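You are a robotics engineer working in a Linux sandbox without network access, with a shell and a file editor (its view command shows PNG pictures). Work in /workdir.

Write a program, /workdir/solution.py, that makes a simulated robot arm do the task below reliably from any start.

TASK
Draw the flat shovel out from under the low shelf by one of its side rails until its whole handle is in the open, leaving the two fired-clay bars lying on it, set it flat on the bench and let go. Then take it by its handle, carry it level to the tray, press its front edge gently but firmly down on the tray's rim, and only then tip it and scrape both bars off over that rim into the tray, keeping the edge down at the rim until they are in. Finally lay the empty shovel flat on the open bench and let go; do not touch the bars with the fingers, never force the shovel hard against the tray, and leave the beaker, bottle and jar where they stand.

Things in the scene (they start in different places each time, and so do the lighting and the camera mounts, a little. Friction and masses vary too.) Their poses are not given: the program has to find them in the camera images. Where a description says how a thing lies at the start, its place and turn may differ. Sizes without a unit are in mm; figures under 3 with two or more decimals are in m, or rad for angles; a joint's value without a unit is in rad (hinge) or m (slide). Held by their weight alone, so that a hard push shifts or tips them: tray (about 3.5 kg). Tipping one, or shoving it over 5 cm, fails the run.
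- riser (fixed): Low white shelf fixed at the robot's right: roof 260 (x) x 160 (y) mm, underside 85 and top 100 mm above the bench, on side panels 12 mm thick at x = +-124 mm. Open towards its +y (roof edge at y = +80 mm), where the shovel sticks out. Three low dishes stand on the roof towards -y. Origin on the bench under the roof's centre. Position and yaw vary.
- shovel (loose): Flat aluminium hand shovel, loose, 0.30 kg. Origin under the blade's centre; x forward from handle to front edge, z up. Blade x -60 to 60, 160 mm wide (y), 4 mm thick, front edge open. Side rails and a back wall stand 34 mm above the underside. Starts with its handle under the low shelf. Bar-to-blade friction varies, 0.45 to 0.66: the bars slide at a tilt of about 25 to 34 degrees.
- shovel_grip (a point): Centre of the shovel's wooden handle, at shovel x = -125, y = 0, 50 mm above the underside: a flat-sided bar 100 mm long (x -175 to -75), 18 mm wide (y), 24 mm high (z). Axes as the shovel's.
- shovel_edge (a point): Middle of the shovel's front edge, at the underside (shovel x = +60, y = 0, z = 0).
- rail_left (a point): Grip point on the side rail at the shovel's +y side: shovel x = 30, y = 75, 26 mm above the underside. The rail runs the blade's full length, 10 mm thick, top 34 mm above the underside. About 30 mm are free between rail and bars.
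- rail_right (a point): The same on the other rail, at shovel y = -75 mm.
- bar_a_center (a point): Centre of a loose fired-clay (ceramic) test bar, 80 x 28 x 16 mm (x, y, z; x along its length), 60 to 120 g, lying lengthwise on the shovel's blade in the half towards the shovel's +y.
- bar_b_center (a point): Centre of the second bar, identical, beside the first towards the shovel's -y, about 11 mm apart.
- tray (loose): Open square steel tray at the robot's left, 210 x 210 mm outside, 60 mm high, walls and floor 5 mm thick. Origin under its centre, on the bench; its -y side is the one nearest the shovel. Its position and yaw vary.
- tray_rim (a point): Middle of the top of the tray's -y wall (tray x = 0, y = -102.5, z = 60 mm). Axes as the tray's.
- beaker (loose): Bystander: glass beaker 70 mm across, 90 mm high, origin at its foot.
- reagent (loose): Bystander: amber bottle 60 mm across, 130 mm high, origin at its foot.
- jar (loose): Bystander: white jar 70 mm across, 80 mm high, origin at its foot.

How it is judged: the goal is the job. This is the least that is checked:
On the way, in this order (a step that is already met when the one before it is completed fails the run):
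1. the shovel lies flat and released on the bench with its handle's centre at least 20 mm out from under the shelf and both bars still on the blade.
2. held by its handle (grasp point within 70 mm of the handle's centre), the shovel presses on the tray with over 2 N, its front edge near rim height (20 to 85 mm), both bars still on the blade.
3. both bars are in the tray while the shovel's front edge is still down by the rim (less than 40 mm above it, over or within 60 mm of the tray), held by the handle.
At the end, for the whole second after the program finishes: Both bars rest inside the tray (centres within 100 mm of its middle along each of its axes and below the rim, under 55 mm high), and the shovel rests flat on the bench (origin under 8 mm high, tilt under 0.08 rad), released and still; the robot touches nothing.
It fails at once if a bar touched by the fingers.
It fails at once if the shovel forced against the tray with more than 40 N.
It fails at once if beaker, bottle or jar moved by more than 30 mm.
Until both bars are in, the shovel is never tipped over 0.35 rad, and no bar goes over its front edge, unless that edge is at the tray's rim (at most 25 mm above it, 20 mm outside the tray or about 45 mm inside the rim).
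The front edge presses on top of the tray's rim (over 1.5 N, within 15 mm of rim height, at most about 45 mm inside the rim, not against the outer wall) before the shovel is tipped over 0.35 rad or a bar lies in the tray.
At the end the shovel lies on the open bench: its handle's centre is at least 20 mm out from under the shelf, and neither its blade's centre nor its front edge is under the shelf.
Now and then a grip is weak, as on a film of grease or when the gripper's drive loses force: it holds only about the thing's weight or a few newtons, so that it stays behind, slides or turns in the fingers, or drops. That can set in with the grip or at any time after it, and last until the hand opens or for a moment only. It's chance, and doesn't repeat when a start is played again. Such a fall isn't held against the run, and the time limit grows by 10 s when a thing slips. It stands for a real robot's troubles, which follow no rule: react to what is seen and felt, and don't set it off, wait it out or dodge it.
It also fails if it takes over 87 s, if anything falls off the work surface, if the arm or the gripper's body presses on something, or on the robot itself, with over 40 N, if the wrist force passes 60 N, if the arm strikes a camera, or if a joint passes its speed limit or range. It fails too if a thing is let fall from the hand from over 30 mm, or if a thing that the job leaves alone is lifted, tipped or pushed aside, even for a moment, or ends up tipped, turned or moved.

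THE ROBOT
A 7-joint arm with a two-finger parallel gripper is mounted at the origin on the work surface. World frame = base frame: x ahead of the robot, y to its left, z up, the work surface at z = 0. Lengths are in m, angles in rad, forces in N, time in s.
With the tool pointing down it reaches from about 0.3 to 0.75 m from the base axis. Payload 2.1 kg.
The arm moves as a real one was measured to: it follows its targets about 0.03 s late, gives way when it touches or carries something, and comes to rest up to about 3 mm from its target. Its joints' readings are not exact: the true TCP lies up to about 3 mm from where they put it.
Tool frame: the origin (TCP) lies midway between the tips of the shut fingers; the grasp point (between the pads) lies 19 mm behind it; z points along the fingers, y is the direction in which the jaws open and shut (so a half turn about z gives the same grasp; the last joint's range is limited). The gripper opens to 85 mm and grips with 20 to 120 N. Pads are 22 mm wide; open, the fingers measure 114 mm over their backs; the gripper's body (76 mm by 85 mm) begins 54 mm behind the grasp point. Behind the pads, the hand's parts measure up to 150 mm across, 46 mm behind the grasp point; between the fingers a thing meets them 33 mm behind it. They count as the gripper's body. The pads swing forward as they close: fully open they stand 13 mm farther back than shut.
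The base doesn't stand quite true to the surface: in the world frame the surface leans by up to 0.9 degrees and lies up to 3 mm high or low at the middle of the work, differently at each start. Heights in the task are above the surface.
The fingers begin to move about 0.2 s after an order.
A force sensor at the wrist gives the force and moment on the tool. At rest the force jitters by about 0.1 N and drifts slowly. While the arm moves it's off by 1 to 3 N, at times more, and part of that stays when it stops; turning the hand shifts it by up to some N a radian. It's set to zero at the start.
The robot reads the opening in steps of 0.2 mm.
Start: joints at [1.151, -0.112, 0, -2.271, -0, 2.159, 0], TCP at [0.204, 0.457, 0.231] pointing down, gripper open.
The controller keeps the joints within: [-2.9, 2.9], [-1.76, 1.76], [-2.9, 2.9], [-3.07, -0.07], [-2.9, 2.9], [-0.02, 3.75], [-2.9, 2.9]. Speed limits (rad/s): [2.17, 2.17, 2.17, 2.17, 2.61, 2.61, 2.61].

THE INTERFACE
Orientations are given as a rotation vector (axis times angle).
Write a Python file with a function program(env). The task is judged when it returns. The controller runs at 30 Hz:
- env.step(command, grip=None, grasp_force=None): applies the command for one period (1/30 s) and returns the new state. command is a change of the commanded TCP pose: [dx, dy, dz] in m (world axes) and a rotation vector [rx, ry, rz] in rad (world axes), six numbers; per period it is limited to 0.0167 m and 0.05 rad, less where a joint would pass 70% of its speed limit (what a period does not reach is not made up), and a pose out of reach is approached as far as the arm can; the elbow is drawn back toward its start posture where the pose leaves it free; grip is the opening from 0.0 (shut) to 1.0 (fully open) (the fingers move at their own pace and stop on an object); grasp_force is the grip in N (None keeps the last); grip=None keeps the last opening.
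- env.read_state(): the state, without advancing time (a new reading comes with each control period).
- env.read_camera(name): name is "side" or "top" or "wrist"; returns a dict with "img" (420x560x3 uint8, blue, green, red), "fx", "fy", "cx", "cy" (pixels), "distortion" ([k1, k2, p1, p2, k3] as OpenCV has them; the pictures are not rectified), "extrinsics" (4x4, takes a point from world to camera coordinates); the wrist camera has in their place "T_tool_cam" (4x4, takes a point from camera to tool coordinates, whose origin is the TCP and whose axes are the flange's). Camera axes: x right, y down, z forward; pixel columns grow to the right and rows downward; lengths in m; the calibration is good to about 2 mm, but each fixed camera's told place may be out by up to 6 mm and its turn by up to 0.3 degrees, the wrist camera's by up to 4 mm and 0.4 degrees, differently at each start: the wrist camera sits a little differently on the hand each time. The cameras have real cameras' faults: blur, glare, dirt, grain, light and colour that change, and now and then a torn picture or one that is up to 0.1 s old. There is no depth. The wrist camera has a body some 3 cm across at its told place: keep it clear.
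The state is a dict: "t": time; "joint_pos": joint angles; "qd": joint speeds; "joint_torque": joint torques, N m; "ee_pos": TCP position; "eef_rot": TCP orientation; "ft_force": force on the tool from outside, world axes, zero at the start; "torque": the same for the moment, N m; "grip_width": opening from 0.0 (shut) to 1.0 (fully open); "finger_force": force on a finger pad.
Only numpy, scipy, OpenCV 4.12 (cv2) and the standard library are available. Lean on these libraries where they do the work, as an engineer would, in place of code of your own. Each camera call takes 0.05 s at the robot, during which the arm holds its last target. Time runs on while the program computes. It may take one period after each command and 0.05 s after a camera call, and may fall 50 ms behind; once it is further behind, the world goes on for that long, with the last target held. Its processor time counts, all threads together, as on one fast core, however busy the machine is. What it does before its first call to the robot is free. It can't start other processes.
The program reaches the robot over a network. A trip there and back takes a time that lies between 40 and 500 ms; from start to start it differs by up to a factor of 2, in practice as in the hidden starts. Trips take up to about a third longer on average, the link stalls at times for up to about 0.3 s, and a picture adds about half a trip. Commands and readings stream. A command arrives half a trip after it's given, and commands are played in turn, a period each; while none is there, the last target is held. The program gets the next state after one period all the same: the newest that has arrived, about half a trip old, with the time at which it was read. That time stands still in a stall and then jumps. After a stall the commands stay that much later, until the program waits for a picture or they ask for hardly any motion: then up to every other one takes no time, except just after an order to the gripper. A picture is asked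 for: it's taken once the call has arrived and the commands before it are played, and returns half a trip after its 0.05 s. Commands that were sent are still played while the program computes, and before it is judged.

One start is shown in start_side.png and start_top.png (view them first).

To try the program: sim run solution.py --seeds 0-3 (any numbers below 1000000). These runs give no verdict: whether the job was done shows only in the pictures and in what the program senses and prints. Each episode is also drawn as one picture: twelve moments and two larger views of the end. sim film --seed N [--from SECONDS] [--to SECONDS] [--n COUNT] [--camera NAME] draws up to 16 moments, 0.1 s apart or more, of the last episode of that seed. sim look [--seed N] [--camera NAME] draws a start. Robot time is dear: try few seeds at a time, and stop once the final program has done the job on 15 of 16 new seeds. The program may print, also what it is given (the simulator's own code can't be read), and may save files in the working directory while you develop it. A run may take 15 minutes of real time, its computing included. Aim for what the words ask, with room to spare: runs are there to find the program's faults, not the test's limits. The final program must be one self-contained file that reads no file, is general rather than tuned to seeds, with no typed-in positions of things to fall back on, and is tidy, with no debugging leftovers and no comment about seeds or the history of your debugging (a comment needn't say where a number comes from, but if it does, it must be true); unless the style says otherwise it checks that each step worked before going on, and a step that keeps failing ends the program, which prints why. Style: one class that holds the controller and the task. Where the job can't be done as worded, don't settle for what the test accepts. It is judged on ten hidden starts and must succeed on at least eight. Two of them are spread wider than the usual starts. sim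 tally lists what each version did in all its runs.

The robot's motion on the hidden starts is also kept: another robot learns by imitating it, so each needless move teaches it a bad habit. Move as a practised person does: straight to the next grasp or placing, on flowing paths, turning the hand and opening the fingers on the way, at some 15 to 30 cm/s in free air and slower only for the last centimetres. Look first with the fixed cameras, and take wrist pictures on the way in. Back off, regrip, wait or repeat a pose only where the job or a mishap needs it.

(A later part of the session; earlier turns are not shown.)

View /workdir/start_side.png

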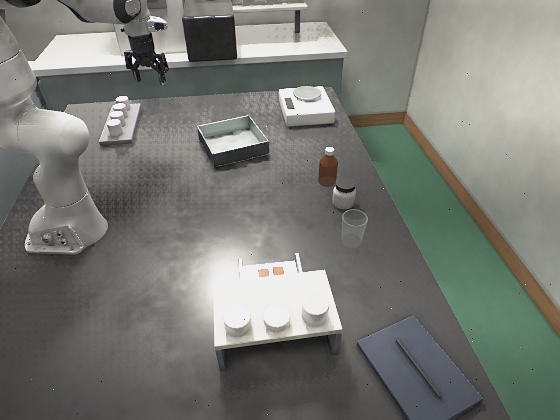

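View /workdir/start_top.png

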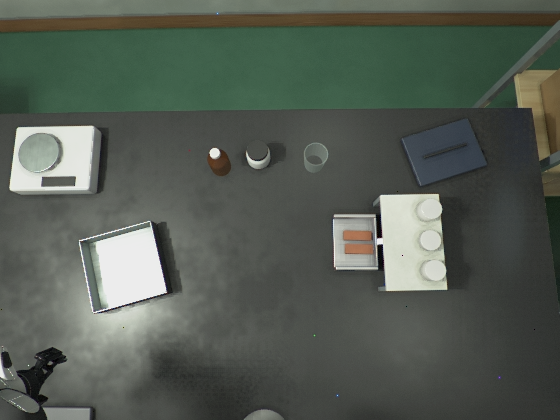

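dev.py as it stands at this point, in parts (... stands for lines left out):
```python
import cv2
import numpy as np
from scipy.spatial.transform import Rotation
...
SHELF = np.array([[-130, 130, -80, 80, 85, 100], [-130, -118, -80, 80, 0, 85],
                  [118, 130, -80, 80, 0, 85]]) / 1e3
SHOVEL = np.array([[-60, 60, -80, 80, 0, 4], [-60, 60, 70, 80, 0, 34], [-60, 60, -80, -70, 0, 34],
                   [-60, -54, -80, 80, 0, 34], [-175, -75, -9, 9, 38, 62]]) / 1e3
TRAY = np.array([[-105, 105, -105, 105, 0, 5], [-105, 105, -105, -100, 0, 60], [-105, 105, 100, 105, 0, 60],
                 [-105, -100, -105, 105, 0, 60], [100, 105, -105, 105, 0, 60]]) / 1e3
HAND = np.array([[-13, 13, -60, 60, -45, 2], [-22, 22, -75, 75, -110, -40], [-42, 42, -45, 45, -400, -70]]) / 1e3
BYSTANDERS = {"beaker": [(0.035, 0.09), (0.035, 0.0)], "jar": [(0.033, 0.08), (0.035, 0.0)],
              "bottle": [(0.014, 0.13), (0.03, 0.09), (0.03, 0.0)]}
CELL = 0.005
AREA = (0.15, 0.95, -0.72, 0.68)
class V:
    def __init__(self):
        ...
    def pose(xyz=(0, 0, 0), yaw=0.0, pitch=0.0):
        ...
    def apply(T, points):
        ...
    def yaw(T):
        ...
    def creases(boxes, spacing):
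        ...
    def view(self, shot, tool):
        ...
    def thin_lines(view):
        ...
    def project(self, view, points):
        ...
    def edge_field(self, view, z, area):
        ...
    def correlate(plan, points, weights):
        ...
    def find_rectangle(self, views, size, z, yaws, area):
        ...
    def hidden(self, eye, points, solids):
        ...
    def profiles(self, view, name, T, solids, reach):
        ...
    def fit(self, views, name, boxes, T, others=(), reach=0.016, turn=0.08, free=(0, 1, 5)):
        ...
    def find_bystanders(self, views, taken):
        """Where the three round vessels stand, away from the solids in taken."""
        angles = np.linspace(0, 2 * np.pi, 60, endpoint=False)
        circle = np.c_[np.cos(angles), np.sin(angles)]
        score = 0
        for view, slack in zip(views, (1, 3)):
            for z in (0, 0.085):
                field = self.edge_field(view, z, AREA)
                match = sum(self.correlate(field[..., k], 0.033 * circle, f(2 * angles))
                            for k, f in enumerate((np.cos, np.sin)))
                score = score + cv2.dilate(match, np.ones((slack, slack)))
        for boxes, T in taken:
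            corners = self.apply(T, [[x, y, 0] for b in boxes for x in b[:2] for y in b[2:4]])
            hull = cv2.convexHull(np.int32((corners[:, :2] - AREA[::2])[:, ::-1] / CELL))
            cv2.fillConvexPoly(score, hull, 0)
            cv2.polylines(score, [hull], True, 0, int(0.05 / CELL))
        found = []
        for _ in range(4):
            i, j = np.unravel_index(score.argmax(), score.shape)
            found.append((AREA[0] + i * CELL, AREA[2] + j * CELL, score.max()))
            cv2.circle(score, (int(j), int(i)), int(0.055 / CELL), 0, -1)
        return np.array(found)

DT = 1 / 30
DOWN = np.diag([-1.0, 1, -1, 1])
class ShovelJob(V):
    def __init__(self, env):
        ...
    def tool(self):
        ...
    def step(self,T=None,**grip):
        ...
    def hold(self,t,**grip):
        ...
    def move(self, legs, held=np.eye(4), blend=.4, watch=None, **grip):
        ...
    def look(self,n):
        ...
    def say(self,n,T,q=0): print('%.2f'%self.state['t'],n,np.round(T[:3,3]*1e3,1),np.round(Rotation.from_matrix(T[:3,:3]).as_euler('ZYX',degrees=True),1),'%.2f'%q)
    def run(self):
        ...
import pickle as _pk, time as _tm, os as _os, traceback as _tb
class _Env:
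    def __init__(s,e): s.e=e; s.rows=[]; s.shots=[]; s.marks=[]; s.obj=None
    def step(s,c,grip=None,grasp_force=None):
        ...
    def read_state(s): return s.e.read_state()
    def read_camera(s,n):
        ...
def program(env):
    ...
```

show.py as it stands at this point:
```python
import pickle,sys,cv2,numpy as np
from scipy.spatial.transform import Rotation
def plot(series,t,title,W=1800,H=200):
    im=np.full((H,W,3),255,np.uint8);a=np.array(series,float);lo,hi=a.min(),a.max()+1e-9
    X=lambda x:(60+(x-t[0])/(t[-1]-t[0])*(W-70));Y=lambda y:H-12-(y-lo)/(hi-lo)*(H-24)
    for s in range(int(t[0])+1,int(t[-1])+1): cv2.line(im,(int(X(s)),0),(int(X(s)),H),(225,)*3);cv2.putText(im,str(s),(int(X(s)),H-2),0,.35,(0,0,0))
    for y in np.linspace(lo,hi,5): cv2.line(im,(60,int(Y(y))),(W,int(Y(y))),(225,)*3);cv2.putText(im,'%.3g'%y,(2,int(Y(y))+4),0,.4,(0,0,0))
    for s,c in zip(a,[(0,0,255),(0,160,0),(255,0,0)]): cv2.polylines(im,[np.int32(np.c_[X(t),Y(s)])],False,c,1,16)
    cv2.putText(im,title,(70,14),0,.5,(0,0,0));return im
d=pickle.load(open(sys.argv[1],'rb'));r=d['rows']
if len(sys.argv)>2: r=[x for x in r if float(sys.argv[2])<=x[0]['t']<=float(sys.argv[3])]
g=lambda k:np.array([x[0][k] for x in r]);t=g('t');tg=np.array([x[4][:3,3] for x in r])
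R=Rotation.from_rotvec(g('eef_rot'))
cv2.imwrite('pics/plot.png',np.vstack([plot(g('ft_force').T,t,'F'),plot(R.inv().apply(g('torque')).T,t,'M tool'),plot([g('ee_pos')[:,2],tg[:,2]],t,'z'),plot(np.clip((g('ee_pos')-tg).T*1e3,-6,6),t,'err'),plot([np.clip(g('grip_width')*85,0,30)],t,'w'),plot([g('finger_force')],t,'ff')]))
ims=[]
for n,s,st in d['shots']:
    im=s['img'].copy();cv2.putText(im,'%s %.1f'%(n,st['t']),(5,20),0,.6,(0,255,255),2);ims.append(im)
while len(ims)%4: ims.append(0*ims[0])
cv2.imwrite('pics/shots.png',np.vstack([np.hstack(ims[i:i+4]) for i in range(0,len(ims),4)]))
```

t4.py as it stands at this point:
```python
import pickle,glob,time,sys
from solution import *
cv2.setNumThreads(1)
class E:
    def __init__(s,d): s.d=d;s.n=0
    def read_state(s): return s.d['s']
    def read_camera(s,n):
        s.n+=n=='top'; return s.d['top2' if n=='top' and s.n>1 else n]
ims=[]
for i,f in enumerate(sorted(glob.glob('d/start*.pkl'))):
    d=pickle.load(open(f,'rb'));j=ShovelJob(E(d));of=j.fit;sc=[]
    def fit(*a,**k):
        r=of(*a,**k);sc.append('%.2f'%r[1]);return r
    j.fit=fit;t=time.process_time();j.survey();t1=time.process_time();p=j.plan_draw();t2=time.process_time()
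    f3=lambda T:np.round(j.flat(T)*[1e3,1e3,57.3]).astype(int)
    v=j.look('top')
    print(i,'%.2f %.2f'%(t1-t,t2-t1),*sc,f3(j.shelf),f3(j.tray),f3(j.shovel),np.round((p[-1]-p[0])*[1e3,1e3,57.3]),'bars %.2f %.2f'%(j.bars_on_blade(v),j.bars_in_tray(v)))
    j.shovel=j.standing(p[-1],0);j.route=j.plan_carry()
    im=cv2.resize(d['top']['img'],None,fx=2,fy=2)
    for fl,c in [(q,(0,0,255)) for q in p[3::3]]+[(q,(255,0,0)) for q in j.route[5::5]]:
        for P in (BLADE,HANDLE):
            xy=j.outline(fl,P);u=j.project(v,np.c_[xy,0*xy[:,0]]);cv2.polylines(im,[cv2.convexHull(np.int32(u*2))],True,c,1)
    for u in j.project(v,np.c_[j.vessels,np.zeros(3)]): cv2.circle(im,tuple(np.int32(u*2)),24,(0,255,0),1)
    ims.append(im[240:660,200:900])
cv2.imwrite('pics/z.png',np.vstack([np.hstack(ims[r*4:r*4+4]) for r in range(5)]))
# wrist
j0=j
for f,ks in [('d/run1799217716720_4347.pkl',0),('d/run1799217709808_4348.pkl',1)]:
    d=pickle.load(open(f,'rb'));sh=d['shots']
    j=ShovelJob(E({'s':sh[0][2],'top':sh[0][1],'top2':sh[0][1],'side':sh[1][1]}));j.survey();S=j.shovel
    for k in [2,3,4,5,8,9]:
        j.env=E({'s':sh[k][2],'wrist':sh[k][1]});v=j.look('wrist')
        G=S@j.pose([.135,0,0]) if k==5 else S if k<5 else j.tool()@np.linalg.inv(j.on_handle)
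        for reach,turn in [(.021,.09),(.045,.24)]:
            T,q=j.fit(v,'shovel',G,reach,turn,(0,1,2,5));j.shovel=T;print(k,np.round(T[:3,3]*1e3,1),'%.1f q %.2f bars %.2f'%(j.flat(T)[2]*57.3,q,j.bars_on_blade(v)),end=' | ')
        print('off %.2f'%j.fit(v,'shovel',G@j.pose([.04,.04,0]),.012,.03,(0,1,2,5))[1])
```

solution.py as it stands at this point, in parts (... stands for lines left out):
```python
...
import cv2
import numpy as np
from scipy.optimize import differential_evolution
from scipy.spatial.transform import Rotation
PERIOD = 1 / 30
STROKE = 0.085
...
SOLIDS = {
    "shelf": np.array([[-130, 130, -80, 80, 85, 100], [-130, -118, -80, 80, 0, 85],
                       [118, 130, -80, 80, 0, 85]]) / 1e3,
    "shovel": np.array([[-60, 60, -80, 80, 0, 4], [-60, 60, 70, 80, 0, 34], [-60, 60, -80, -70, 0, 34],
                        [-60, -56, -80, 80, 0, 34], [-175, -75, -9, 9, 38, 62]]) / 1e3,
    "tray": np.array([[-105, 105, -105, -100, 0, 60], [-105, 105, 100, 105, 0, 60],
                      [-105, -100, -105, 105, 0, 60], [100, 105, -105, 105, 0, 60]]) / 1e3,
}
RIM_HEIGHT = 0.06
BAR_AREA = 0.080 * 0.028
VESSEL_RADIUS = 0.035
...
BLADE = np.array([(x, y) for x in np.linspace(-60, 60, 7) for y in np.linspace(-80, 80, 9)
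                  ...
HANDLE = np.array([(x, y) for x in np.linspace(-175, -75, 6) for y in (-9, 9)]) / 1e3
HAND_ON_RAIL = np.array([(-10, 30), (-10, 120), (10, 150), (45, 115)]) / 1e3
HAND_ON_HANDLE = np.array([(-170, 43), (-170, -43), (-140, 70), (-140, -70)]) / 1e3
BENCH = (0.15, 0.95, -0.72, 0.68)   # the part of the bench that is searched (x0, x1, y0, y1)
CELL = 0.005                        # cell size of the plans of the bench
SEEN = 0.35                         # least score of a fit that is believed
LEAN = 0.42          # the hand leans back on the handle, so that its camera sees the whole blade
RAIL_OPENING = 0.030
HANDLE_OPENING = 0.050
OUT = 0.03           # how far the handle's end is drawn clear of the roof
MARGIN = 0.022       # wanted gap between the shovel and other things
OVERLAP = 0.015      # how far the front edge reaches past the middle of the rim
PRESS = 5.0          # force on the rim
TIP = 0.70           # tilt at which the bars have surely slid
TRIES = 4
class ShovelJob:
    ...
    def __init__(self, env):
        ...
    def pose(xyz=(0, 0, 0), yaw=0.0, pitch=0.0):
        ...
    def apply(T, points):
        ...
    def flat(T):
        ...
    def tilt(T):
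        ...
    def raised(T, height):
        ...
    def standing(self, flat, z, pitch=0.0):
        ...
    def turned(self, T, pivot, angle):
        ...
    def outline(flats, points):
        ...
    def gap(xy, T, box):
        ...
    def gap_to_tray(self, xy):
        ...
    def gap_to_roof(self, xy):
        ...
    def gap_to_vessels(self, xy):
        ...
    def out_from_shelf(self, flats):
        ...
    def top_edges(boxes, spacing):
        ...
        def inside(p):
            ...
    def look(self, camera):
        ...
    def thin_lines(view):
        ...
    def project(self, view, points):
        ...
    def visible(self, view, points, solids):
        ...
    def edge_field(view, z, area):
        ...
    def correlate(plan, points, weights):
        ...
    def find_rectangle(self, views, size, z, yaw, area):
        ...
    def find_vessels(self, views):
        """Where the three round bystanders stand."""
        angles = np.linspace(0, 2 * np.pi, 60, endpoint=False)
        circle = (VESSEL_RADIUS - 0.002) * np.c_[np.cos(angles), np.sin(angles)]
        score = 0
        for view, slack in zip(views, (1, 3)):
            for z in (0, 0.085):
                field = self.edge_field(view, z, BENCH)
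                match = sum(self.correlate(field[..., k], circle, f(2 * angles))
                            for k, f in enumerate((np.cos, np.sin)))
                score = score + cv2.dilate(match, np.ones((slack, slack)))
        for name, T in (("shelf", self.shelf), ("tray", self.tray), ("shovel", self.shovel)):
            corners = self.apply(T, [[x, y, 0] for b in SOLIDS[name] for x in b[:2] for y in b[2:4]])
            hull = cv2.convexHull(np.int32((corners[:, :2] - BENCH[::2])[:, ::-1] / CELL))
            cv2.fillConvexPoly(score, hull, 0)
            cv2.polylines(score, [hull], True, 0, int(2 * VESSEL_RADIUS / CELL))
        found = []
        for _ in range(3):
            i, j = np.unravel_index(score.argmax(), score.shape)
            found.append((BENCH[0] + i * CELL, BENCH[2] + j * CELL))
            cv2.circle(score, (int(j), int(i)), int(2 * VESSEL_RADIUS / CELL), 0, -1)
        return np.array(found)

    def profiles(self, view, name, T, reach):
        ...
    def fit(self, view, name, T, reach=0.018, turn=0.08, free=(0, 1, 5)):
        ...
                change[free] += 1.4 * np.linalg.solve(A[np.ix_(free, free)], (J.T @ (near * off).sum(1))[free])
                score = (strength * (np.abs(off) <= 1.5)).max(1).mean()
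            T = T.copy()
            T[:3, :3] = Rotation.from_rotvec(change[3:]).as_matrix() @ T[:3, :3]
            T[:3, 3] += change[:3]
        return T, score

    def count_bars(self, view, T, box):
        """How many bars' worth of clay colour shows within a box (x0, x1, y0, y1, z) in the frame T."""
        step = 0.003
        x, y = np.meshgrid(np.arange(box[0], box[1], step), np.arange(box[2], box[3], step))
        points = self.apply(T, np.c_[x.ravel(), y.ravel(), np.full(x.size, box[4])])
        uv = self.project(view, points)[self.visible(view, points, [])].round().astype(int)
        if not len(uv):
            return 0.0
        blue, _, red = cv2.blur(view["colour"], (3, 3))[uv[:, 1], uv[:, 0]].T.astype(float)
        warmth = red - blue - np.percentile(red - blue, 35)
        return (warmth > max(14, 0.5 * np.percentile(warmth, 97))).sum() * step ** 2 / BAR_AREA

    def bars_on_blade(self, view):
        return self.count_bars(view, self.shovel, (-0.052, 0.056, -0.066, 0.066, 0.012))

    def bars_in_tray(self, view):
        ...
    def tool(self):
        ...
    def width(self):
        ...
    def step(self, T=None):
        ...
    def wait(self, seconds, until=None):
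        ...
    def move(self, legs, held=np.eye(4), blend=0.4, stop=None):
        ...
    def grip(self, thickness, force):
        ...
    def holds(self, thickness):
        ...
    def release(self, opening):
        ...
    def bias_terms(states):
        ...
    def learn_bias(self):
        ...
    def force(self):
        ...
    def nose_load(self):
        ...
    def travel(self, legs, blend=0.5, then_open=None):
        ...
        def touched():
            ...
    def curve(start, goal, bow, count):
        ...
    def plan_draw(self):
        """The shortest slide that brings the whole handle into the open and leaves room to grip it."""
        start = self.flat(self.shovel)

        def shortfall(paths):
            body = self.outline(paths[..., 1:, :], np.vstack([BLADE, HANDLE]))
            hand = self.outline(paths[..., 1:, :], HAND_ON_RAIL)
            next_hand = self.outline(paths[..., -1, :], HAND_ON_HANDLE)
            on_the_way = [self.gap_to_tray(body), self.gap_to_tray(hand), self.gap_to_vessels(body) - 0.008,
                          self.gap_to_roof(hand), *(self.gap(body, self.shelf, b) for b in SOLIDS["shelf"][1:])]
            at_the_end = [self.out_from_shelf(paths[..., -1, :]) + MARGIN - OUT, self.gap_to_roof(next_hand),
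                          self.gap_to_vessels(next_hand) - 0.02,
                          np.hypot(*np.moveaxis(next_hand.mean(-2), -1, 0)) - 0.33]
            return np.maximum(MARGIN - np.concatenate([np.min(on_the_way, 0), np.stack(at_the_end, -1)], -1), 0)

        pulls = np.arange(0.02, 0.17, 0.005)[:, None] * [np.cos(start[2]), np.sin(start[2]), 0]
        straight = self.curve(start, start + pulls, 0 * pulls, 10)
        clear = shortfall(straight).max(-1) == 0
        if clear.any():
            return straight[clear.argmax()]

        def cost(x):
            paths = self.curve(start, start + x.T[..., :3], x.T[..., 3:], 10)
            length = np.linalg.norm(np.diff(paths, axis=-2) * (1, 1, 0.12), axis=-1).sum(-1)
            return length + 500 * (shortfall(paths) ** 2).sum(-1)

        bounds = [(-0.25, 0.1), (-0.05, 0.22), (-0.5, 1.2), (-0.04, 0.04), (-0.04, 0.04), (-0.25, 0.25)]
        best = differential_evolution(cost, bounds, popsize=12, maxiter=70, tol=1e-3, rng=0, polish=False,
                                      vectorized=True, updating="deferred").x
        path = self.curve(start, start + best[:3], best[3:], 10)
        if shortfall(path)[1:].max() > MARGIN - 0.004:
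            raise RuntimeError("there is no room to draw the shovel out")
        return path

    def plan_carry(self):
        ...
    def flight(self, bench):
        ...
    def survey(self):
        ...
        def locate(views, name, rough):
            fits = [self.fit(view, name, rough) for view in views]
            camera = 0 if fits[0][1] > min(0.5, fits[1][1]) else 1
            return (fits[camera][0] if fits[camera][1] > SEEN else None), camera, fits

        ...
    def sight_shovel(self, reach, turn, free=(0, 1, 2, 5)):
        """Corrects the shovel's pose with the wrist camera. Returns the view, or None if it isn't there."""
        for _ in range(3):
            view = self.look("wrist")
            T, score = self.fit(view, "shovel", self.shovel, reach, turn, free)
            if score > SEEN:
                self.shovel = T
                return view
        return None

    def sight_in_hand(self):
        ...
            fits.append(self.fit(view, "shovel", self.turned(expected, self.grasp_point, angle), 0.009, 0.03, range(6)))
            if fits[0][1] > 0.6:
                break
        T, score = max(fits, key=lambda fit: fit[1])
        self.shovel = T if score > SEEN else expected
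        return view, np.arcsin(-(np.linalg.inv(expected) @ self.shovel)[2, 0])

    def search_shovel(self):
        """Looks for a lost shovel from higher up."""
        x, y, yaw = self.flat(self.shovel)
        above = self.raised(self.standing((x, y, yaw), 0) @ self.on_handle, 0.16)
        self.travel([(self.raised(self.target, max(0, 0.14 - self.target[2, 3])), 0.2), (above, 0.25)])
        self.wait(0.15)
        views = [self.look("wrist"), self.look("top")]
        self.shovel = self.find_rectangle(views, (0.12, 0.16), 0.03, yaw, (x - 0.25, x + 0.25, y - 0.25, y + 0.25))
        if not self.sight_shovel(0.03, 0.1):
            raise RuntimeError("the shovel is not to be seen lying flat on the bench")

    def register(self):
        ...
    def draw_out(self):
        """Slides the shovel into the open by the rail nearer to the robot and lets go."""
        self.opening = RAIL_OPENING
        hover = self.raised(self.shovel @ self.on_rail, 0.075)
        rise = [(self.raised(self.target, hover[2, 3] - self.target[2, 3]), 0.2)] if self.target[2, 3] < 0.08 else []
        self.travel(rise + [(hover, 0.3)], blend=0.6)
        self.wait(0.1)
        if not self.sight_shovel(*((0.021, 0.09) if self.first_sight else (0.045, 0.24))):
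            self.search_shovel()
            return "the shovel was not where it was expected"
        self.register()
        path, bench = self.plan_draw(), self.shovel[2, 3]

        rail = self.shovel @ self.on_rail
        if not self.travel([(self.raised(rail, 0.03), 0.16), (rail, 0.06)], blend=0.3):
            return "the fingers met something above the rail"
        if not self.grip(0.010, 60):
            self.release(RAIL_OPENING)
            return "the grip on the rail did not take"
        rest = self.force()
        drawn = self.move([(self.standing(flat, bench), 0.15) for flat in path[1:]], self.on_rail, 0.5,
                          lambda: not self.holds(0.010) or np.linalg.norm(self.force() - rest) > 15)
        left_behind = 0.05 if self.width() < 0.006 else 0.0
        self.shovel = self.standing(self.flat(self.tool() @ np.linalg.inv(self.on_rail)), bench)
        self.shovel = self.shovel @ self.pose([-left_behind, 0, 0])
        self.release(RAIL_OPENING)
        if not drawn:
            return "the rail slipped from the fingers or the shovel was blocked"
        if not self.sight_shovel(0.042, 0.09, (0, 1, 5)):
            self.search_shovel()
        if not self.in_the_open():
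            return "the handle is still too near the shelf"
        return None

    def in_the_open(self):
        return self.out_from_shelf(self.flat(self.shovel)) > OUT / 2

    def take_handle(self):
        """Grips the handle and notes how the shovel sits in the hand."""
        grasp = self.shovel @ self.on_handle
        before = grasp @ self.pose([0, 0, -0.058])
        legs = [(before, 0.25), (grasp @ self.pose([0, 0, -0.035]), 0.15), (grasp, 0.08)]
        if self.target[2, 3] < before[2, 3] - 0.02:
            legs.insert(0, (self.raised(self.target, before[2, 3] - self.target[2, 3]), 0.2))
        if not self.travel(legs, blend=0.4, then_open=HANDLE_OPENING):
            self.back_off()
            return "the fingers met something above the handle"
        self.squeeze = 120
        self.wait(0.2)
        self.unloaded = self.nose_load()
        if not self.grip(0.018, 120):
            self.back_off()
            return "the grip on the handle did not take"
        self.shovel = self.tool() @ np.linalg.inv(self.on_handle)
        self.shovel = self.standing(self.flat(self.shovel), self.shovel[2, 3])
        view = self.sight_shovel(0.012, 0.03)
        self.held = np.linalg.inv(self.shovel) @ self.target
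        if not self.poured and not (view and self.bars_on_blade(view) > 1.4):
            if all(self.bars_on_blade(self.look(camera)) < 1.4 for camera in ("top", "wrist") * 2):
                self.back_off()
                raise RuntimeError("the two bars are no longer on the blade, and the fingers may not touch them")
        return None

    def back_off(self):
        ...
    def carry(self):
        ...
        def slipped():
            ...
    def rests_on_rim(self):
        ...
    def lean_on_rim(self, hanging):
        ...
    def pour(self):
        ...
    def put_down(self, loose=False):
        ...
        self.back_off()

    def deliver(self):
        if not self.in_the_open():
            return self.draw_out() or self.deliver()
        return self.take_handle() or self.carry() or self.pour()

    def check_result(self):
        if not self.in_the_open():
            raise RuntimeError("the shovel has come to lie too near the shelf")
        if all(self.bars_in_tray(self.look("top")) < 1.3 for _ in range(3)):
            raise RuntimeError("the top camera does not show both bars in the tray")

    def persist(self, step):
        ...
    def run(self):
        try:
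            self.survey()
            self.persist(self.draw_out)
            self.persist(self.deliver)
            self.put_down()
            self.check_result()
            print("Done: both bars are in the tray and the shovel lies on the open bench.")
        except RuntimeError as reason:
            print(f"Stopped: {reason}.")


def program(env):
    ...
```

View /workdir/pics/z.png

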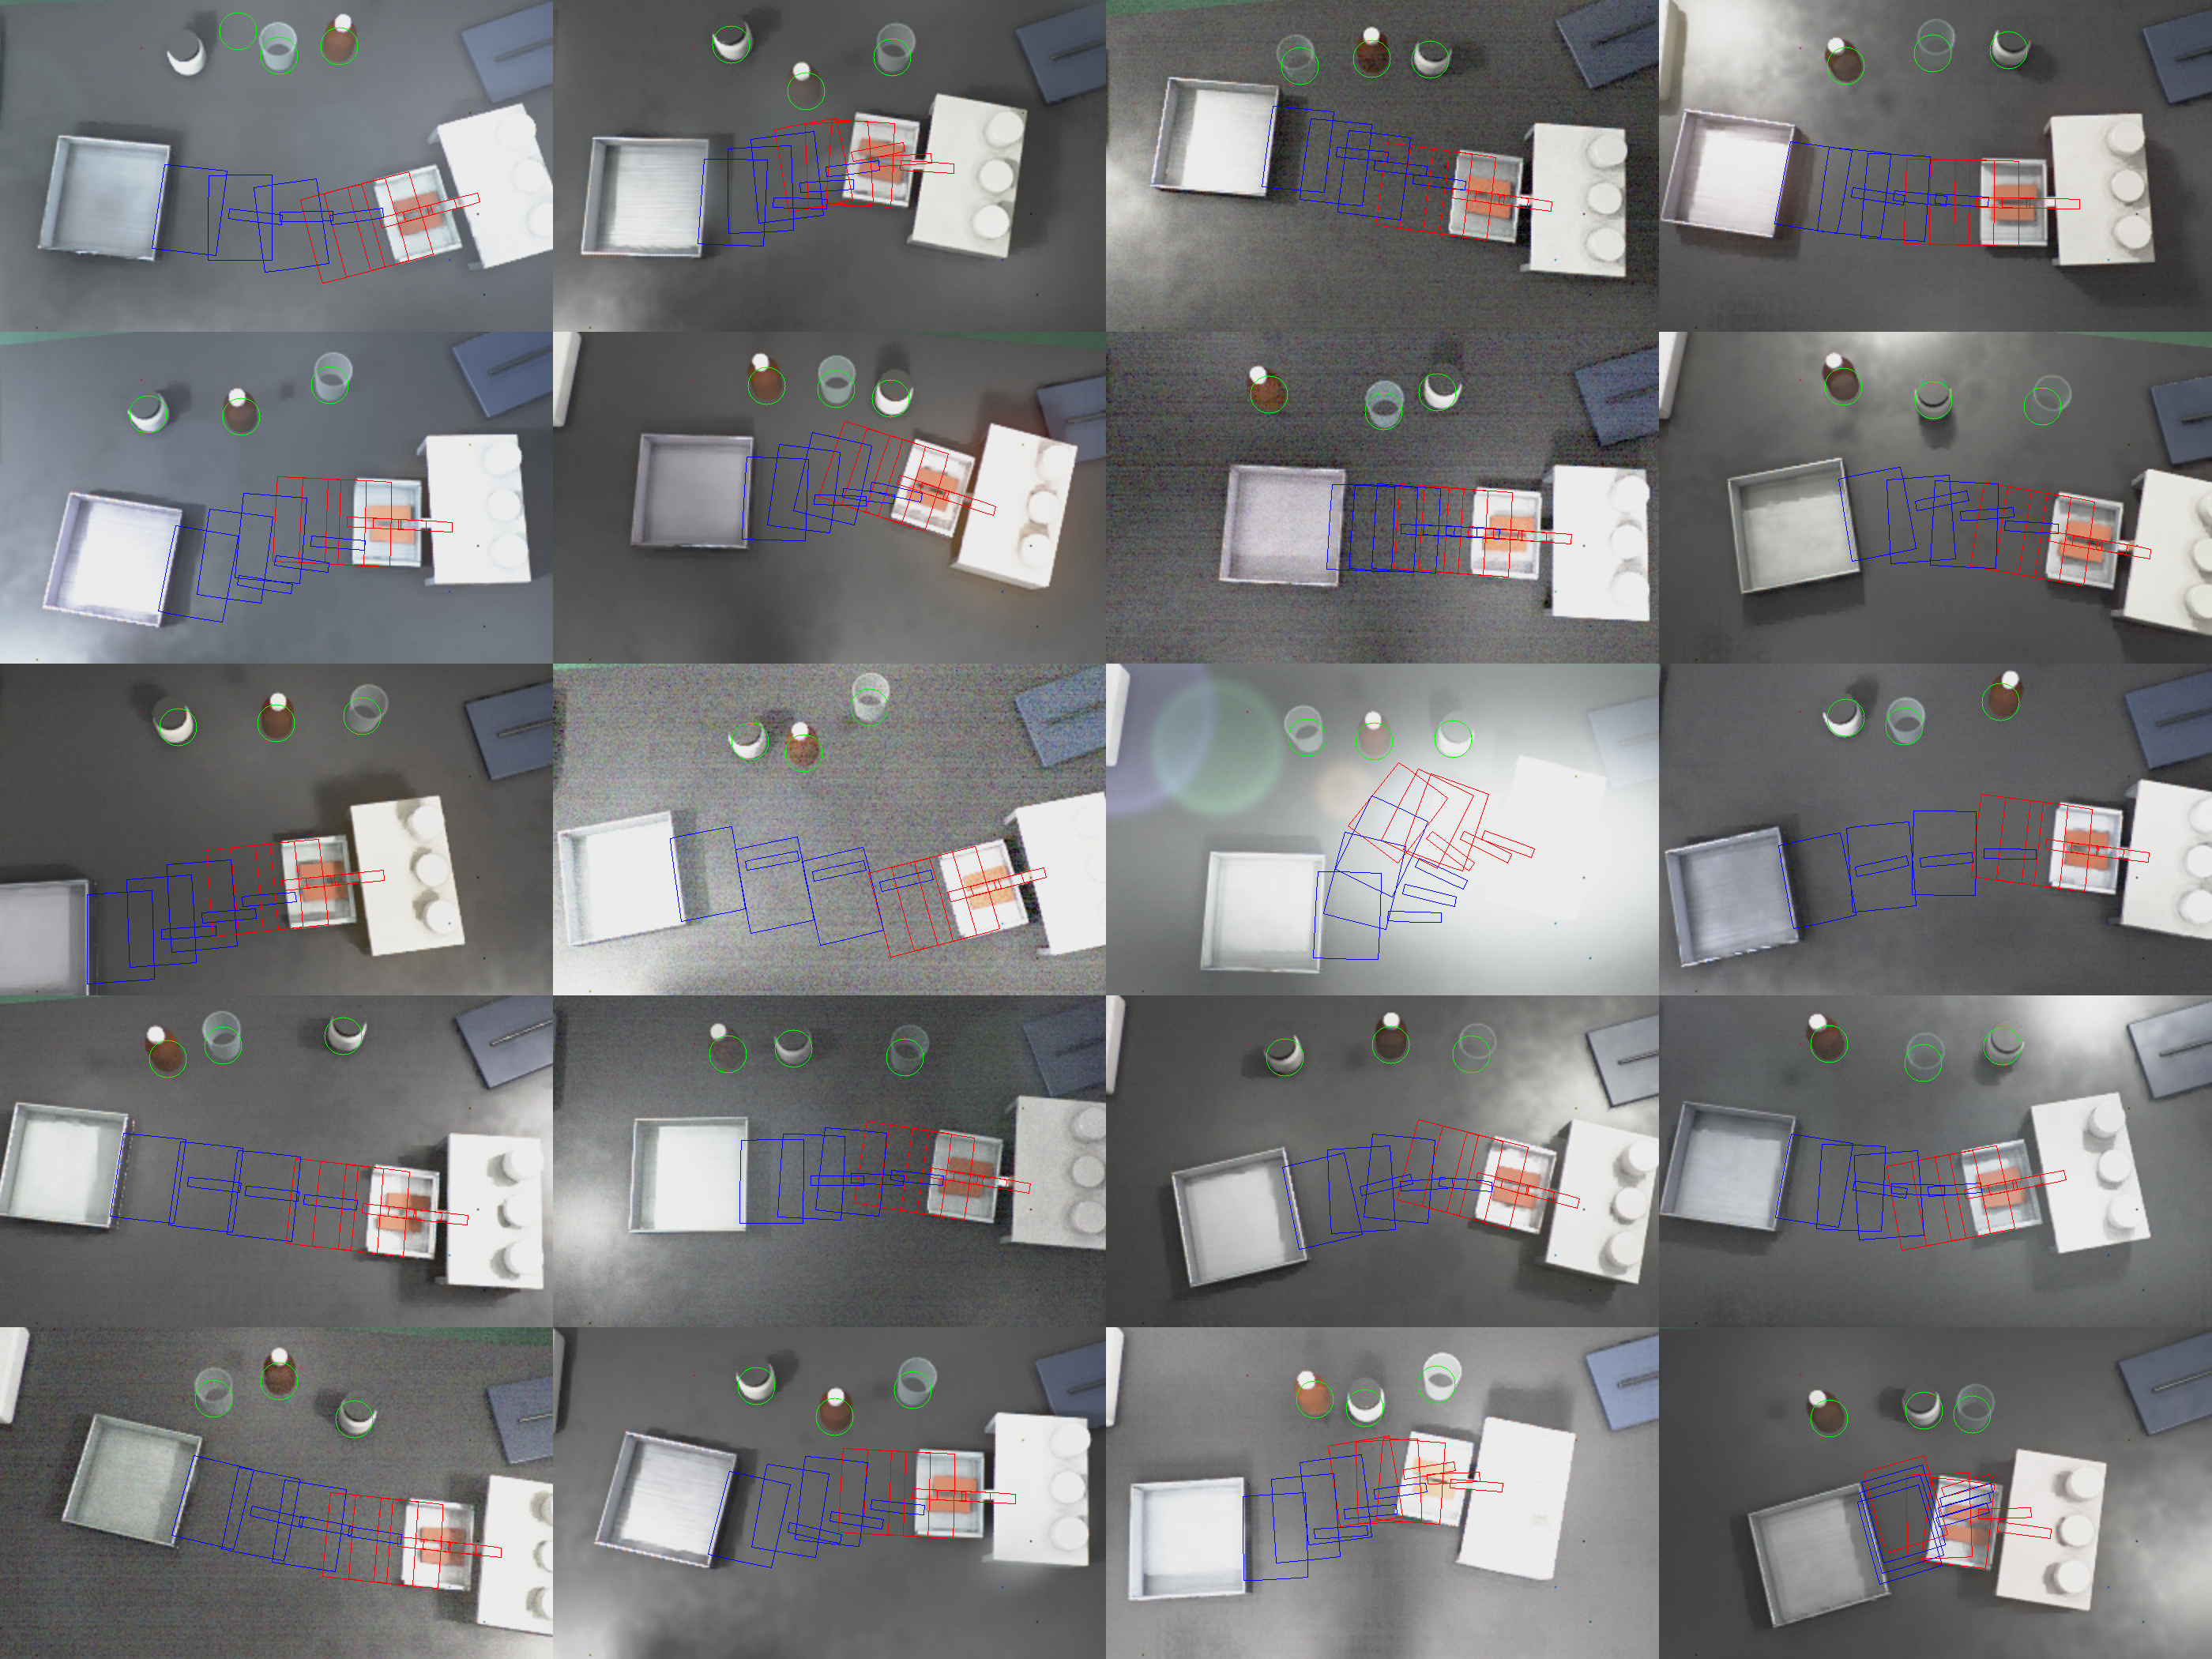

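```bash
cd /workdir; python3 - <<'E'
s=open('solution.py').read()
s=s.replace('''"""Where the three round bystanders stand."""''','''"""Where the three round bystanders stand, with one spare candidate, as the glass and the jar show faintly."""''')
s=s.replace('''        for _ in range(3):
            i, j = np.unravel_index(score.argmax(), score.shape)
''','''        for _ in range(4):
            i, j = np.unravel_index(score.argmax(), score.shape)
            if not found:
                score[:max(0, i - int(0.15 / CELL))] = 0     # the others stand about as far out as the clearest
''')
s=s.replace("min(0.5, fits[1][1])","min(0.38, fits[1][1])")
s=s.replace("max() > MARGIN - 0.004","max() > MARGIN + 0.008").replace("max(14, 0.5 *","max(13, 0.42 *").replace("1.4)","1.25)").replace("< 1.4 for","< 1.25 for")
open('solution.py','w').write(s)
E
cat > log.py <<'E'

import pickle as _pk, time as _tm, os as _os, traceback as _tb
class _Env:
    def __init__(s,e): s.e=e; s.rows=[]; s.shots=[]; s.obj=None; s.fault=None; s.ft=None; s.phase=None; s.pt=0; s.done=False
    def step(s,c,grip=None,grasp_force=None):
        t=s.e.read_state()['t']
        if s.fault and not s.done:
            ph,after,kind,dur=s.fault
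            if s.ft is None and s.phase==ph and t-s.pt>after and grip==0: s.ft=t; print('  FAULT',s.fault,'%.2f'%t)
            if s.ft is not None:
                if grip>0 or t-s.ft>dur: s.done=True
                elif kind=='soft': grasp_force=20
                else: grip=kind/85; grasp_force=20
        r=s.e.step(c,grip=grip,grasp_force=grasp_force); o=s.obj
        s.rows.append((dict(r),np.array(c),grip,grasp_force,o.target.copy(),o.force(),o.nose_load()-o.unloaded,s.phase)); return r
    def read_state(s): return s.e.read_state()
    def read_camera(s,n):
        r=s.e.read_camera(n); s.shots.append((n,r,dict(s.e.read_state()),[])); return r
def program(env):
    e=_Env(env); j=e.obj=ShovelJob(e); e.fault=globals().get('FAULT'); out=[]
    def wrap(n,fmt=None):
        f=getattr(j,n)
        def g(*a,**k):
            if not fmt: e.phase=n; e.pt=j.state['t']; out.append('\n %.1f %s'%(j.state['t'],n))
            r=f(*a,**k)
            if fmt: out.append(fmt(r,a))
            return r
        setattr(j,n,g)
    def ff(r,a):
        if a[1]=='shovel' and e.shots[-1][0]=='wrist' and e.phase!='survey':
            e.shots[-1][3].append(r); d=np.linalg.inv(a[2])@r[0]
            return '[%.0f %.0f %.0f y%.1f p%.1f q%.2f]'%(*(d[:3,3]*1e3),j.flat(d)[2]*57.3,-d[2,0]*57.3,r[1])
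        return '%.2f'%r[1]
    for n in ['survey','draw_out','take_handle','carry','pour','put_down','back_off','search_shovel','check_result']: wrap(n)
    wrap('fit',ff); wrap('count_bars',lambda r,a:'bars%.2f'%r); wrap('plan_draw',lambda r,a:'draw%s'%np.round((r[-1]-r[0])*[1e3,1e3,57.3]))
    try: j.run()
    except Exception: print(_tb.format_exc())
    print(' '.join(out).replace('\n take',' | take').replace('\n ','\n'))
    f=f'd/run{int(_tm.time()*1000)%10**8}.pkl'
    _pk.dump({'rows':e.rows,'shots':e.shots,'vars':{k:v for k,v in vars(j).items() if isinstance(v,(np.ndarray,float))}},open(f,'wb')); print('LOG',f)
E
python3 - <<'E'
s=open('/workdir/show.py').read()
s=s.replace("plot(g('ft_force').T,t,'F'),plot(R.inv().apply(g('torque')).T,t,'M tool')","plot(np.array([x[5] for x in r]).T,t,'F'),plot([np.clip([x[6] for x in r],-1,1.2)],t,'nose')")
s=s.replace("for n,s,st in d['shots']:\n    im=s['img'].copy();","""from solution import *
class E:
    def read_state(_): return st
    def read_camera(_,n): return s
for n,s,st,fits in d['shots']:
    im=s['img'].copy()
    if fits:
        j=ShovelJob(E());v=j.look(n);T=max(fits,key=lambda f:f[1])[0];P=j.apply(T,j.edges['shovel'][0])
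        for u in j.project(v,P)[j.visible(v,P,[(SOLIDS['shovel'],T)])]: cv2.circle(im,tuple(np.int32(u+.5)),1,(0,0,255),-1)
    """)
open('/workdir/show.py','w').write(s)
E
cat solution.py log.py > dev.py; sim run dev.py --seeds 0,3,10,19
```

```text
seed 0: ran (25.22 s, 1.24 s of it while the program computed)
  peaks (forces smoothed over 0.04 s; joint_speed as a share of its limit): {'wrist_N': 7.15, 'joint_speed': 0.56}
  printed:
    Done: both bars are in the tray and the shovel lies on the open bench.
    
    0.0 survey 0.93 0.86 0.58 0.68 0.73 0.86 0.73 0.86 
    0.3 draw_out [-4 3 5 y0.2 p-0.0 q0.61] draw[ -1. 126.  20.] [-1 -3 0 y-0.0 p-0.0 q0.67] 
    7.8 take_handle [-3 -0 -1 y0.8 p-0.0 q0.49] bars1.70 
    10.7 carry 
    13.5 pour [-0 -0 2 y-0.3 p-1.2 q0.50] [5 -0 15 y-0.3 p-8.0 q0.50] [-7 -0 -11 y-0.3 p5.7 q0.50] [18 -1 3 y-0.5 p-12.4 q0.40] [-3 -0 -6 y-0.2 p-5.8 q0.35] [10 -2 6 y-0.8 p-0.4 q0.28] [5 1 6 y0.0 p3.0 q0.23] [-2 0 9 y0.6 p-1.9 q0.18] bars0.22 [-5 -0 2 y-0.2 p-0.6 q0.37] [4 -7 -0 y-0.1 p-7.7 q0.35] [-7 -0 -11 y-0.3 p5.7 q0.46] [20 -1 3 y-0.4 p-15.2 q0.41] [-5 -1 0 y-0.3 p-1.4 q0.27] [10 -2 6 y-0.7 p-1.1 q0.28] [5 -0 6 y-0.1 p3.0 q0.28] [-9 0 8 y-0.1 p0.6 q0.17] bars0.19 [-6 -0 2 y-0.2 p-0.5 q0.36] [4 -7 -0 y-0.2 p-7.5 q0.37] [-12 -0 -10 y-0.2 p6.4 q0.37] [7 -0 1 y-0.5 p-6.6 q0.32] [-8 -1 -0 y-0.2 p-3.4 q0.24] [1 1 -3 y0.1 p5.5 q0.32] [4 0 7 y-0.0 p3.0 q0.33] [-2 -0 11 y-0.3 p-2.6 q0.16] bars0.00 
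    19.1 put_down 
    22.1 back_off [-0 -1 0 y-0.5 p-0.0 q0.62] 
    23.6 check_result bars2.15
    LOG d/run18389904.pkl
seed 3: ran (21.67 s, 0.83 s of it while the program computed)
  peaks (forces smoothed over 0.04 s; joint_speed as a share of its limit): {'wrist_N': 8.37, 'joint_speed': 0.64}
  printed:
    Done: both bars are in the tray and the shovel lies on the open bench.
    
    0.0 survey 0.92 0.90 0.58 0.65 0.71 0.90 0.70 0.90 
    0.2 draw_out [3 -0 -2 y0.1 p-0.0 q0.75] draw[ -1. 140.   0.] [-0 -2 0 y0.1 p-0.0 q0.79] 
    7.5 take_handle [-1 -1 0 y0.8 p-0.0 q0.84] bars2.21 
    10.2 carry 
    13.5 pour [-0 0 3 y-0.6 p-1.7 q0.62] bars0.00 
    16.3 put_down 
    18.8 back_off [-1 -0 0 y-0.5 p-0.0 q0.85] 
    20.1 check_result bars2.13
    LOG d/run18382218.pkl
seed 10: ran (23.86 s, 0.78 s of it while the program computed)
  peaks (forces smoothed over 0.04 s; joint_speed as a share of its limit): {'wrist_N': 8.36, 'joint_speed': 0.59}
  printed:
    Done: both bars are in the tray and the shovel lies on the open bench.
    
    0.0 survey 0.91 0.90 0.63 0.62 0.65 0.86 0.66 0.86 
    0.2 draw_out [-4 1 -2 y0.3 p-0.0 q0.75] draw[ 15. 144.   0.] [9 1 0 y0.3 p-0.0 q0.72] 
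    8.8 take_handle [0 3 2 y0.1 p-0.0 q0.71] bars2.13 
    11.8 carry 
    15.8 pour [-0 0 3 y0.3 p-1.5 q0.60] [5 -0 -7 y-0.1 p-0.7 q0.51] [-7 0 -10 y0.3 p5.3 q0.60] [6 -1 8 y0.0 p-2.4 q0.42] [-7 0 -13 y0.4 p0.5 q0.42] [9 -1 7 y-0.0 p-0.6 q0.37] [5 -11 5 y-0.3 p1.3 q0.33] [8 1 8 y0.4 p1.8 q0.26] bars0.10 
    18.6 put_down 
    21.1 back_off [-1 0 2 y-0.0 p-0.0 q0.80] 
    22.4 check_result bars2.27
    LOG d/run18385056.pkl
seed 19: ran (21.87 s, 0.97 s of it while the program computed)
  peaks (forces smoothed over 0.04 s; joint_speed as a share of its limit): {'wrist_N': 8.35, 'joint_speed': 0.57}
  printed:
    Done: both bars are in the tray and the shovel lies on the open bench.
    
    0.0 survey 0.94 0.75 0.67 0.59 0.68 0.84 0.68 0.84 
    0.4 draw_out [-9 4 -1 y-0.8 p-0.0 q0.85] draw[ 42. 110.  26.] [13 -0 0 y-0.3 p-0.0 q0.65] 
    8.0 take_handle [-13 1 1 y-0.1 p-0.0 q0.62] bars2.24 
    10.8 carry 
    13.5 pour [1 1 3 y-0.2 p-2.0 q0.46] [4 5 8 y1.4 p-4.3 q0.36] [-5 1 -10 y-0.0 p4.8 q0.46] [4 -2 7 y-0.0 p1.3 q0.32] [-7 -4 -11 y-0.0 p2.5 q0.28] [1 -5 9 y0.3 p1.0 q0.29] [9 -12 3 y-1.7 p1.4 q0.28] [-8 10 3 y-0.2 p0.2 q0.11] bars0.11 
    16.4 put_down 
    19.1 back_off [-0 0 1 y0.1 p-0.0 q0.69] 
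    20.4 check_result bars2.13
    LOG d/run18384679.pkl
seed 0 drawn, picture: /workdir/pics/film_26_0.png
seed 3 drawn, picture: /workdir/pics/film_26_3.png
seed 10 drawn, picture: /workdir/pics/film_26_10.png
seed 19 drawn, picture: /workdir/pics/film_26_19.png
4 run
```

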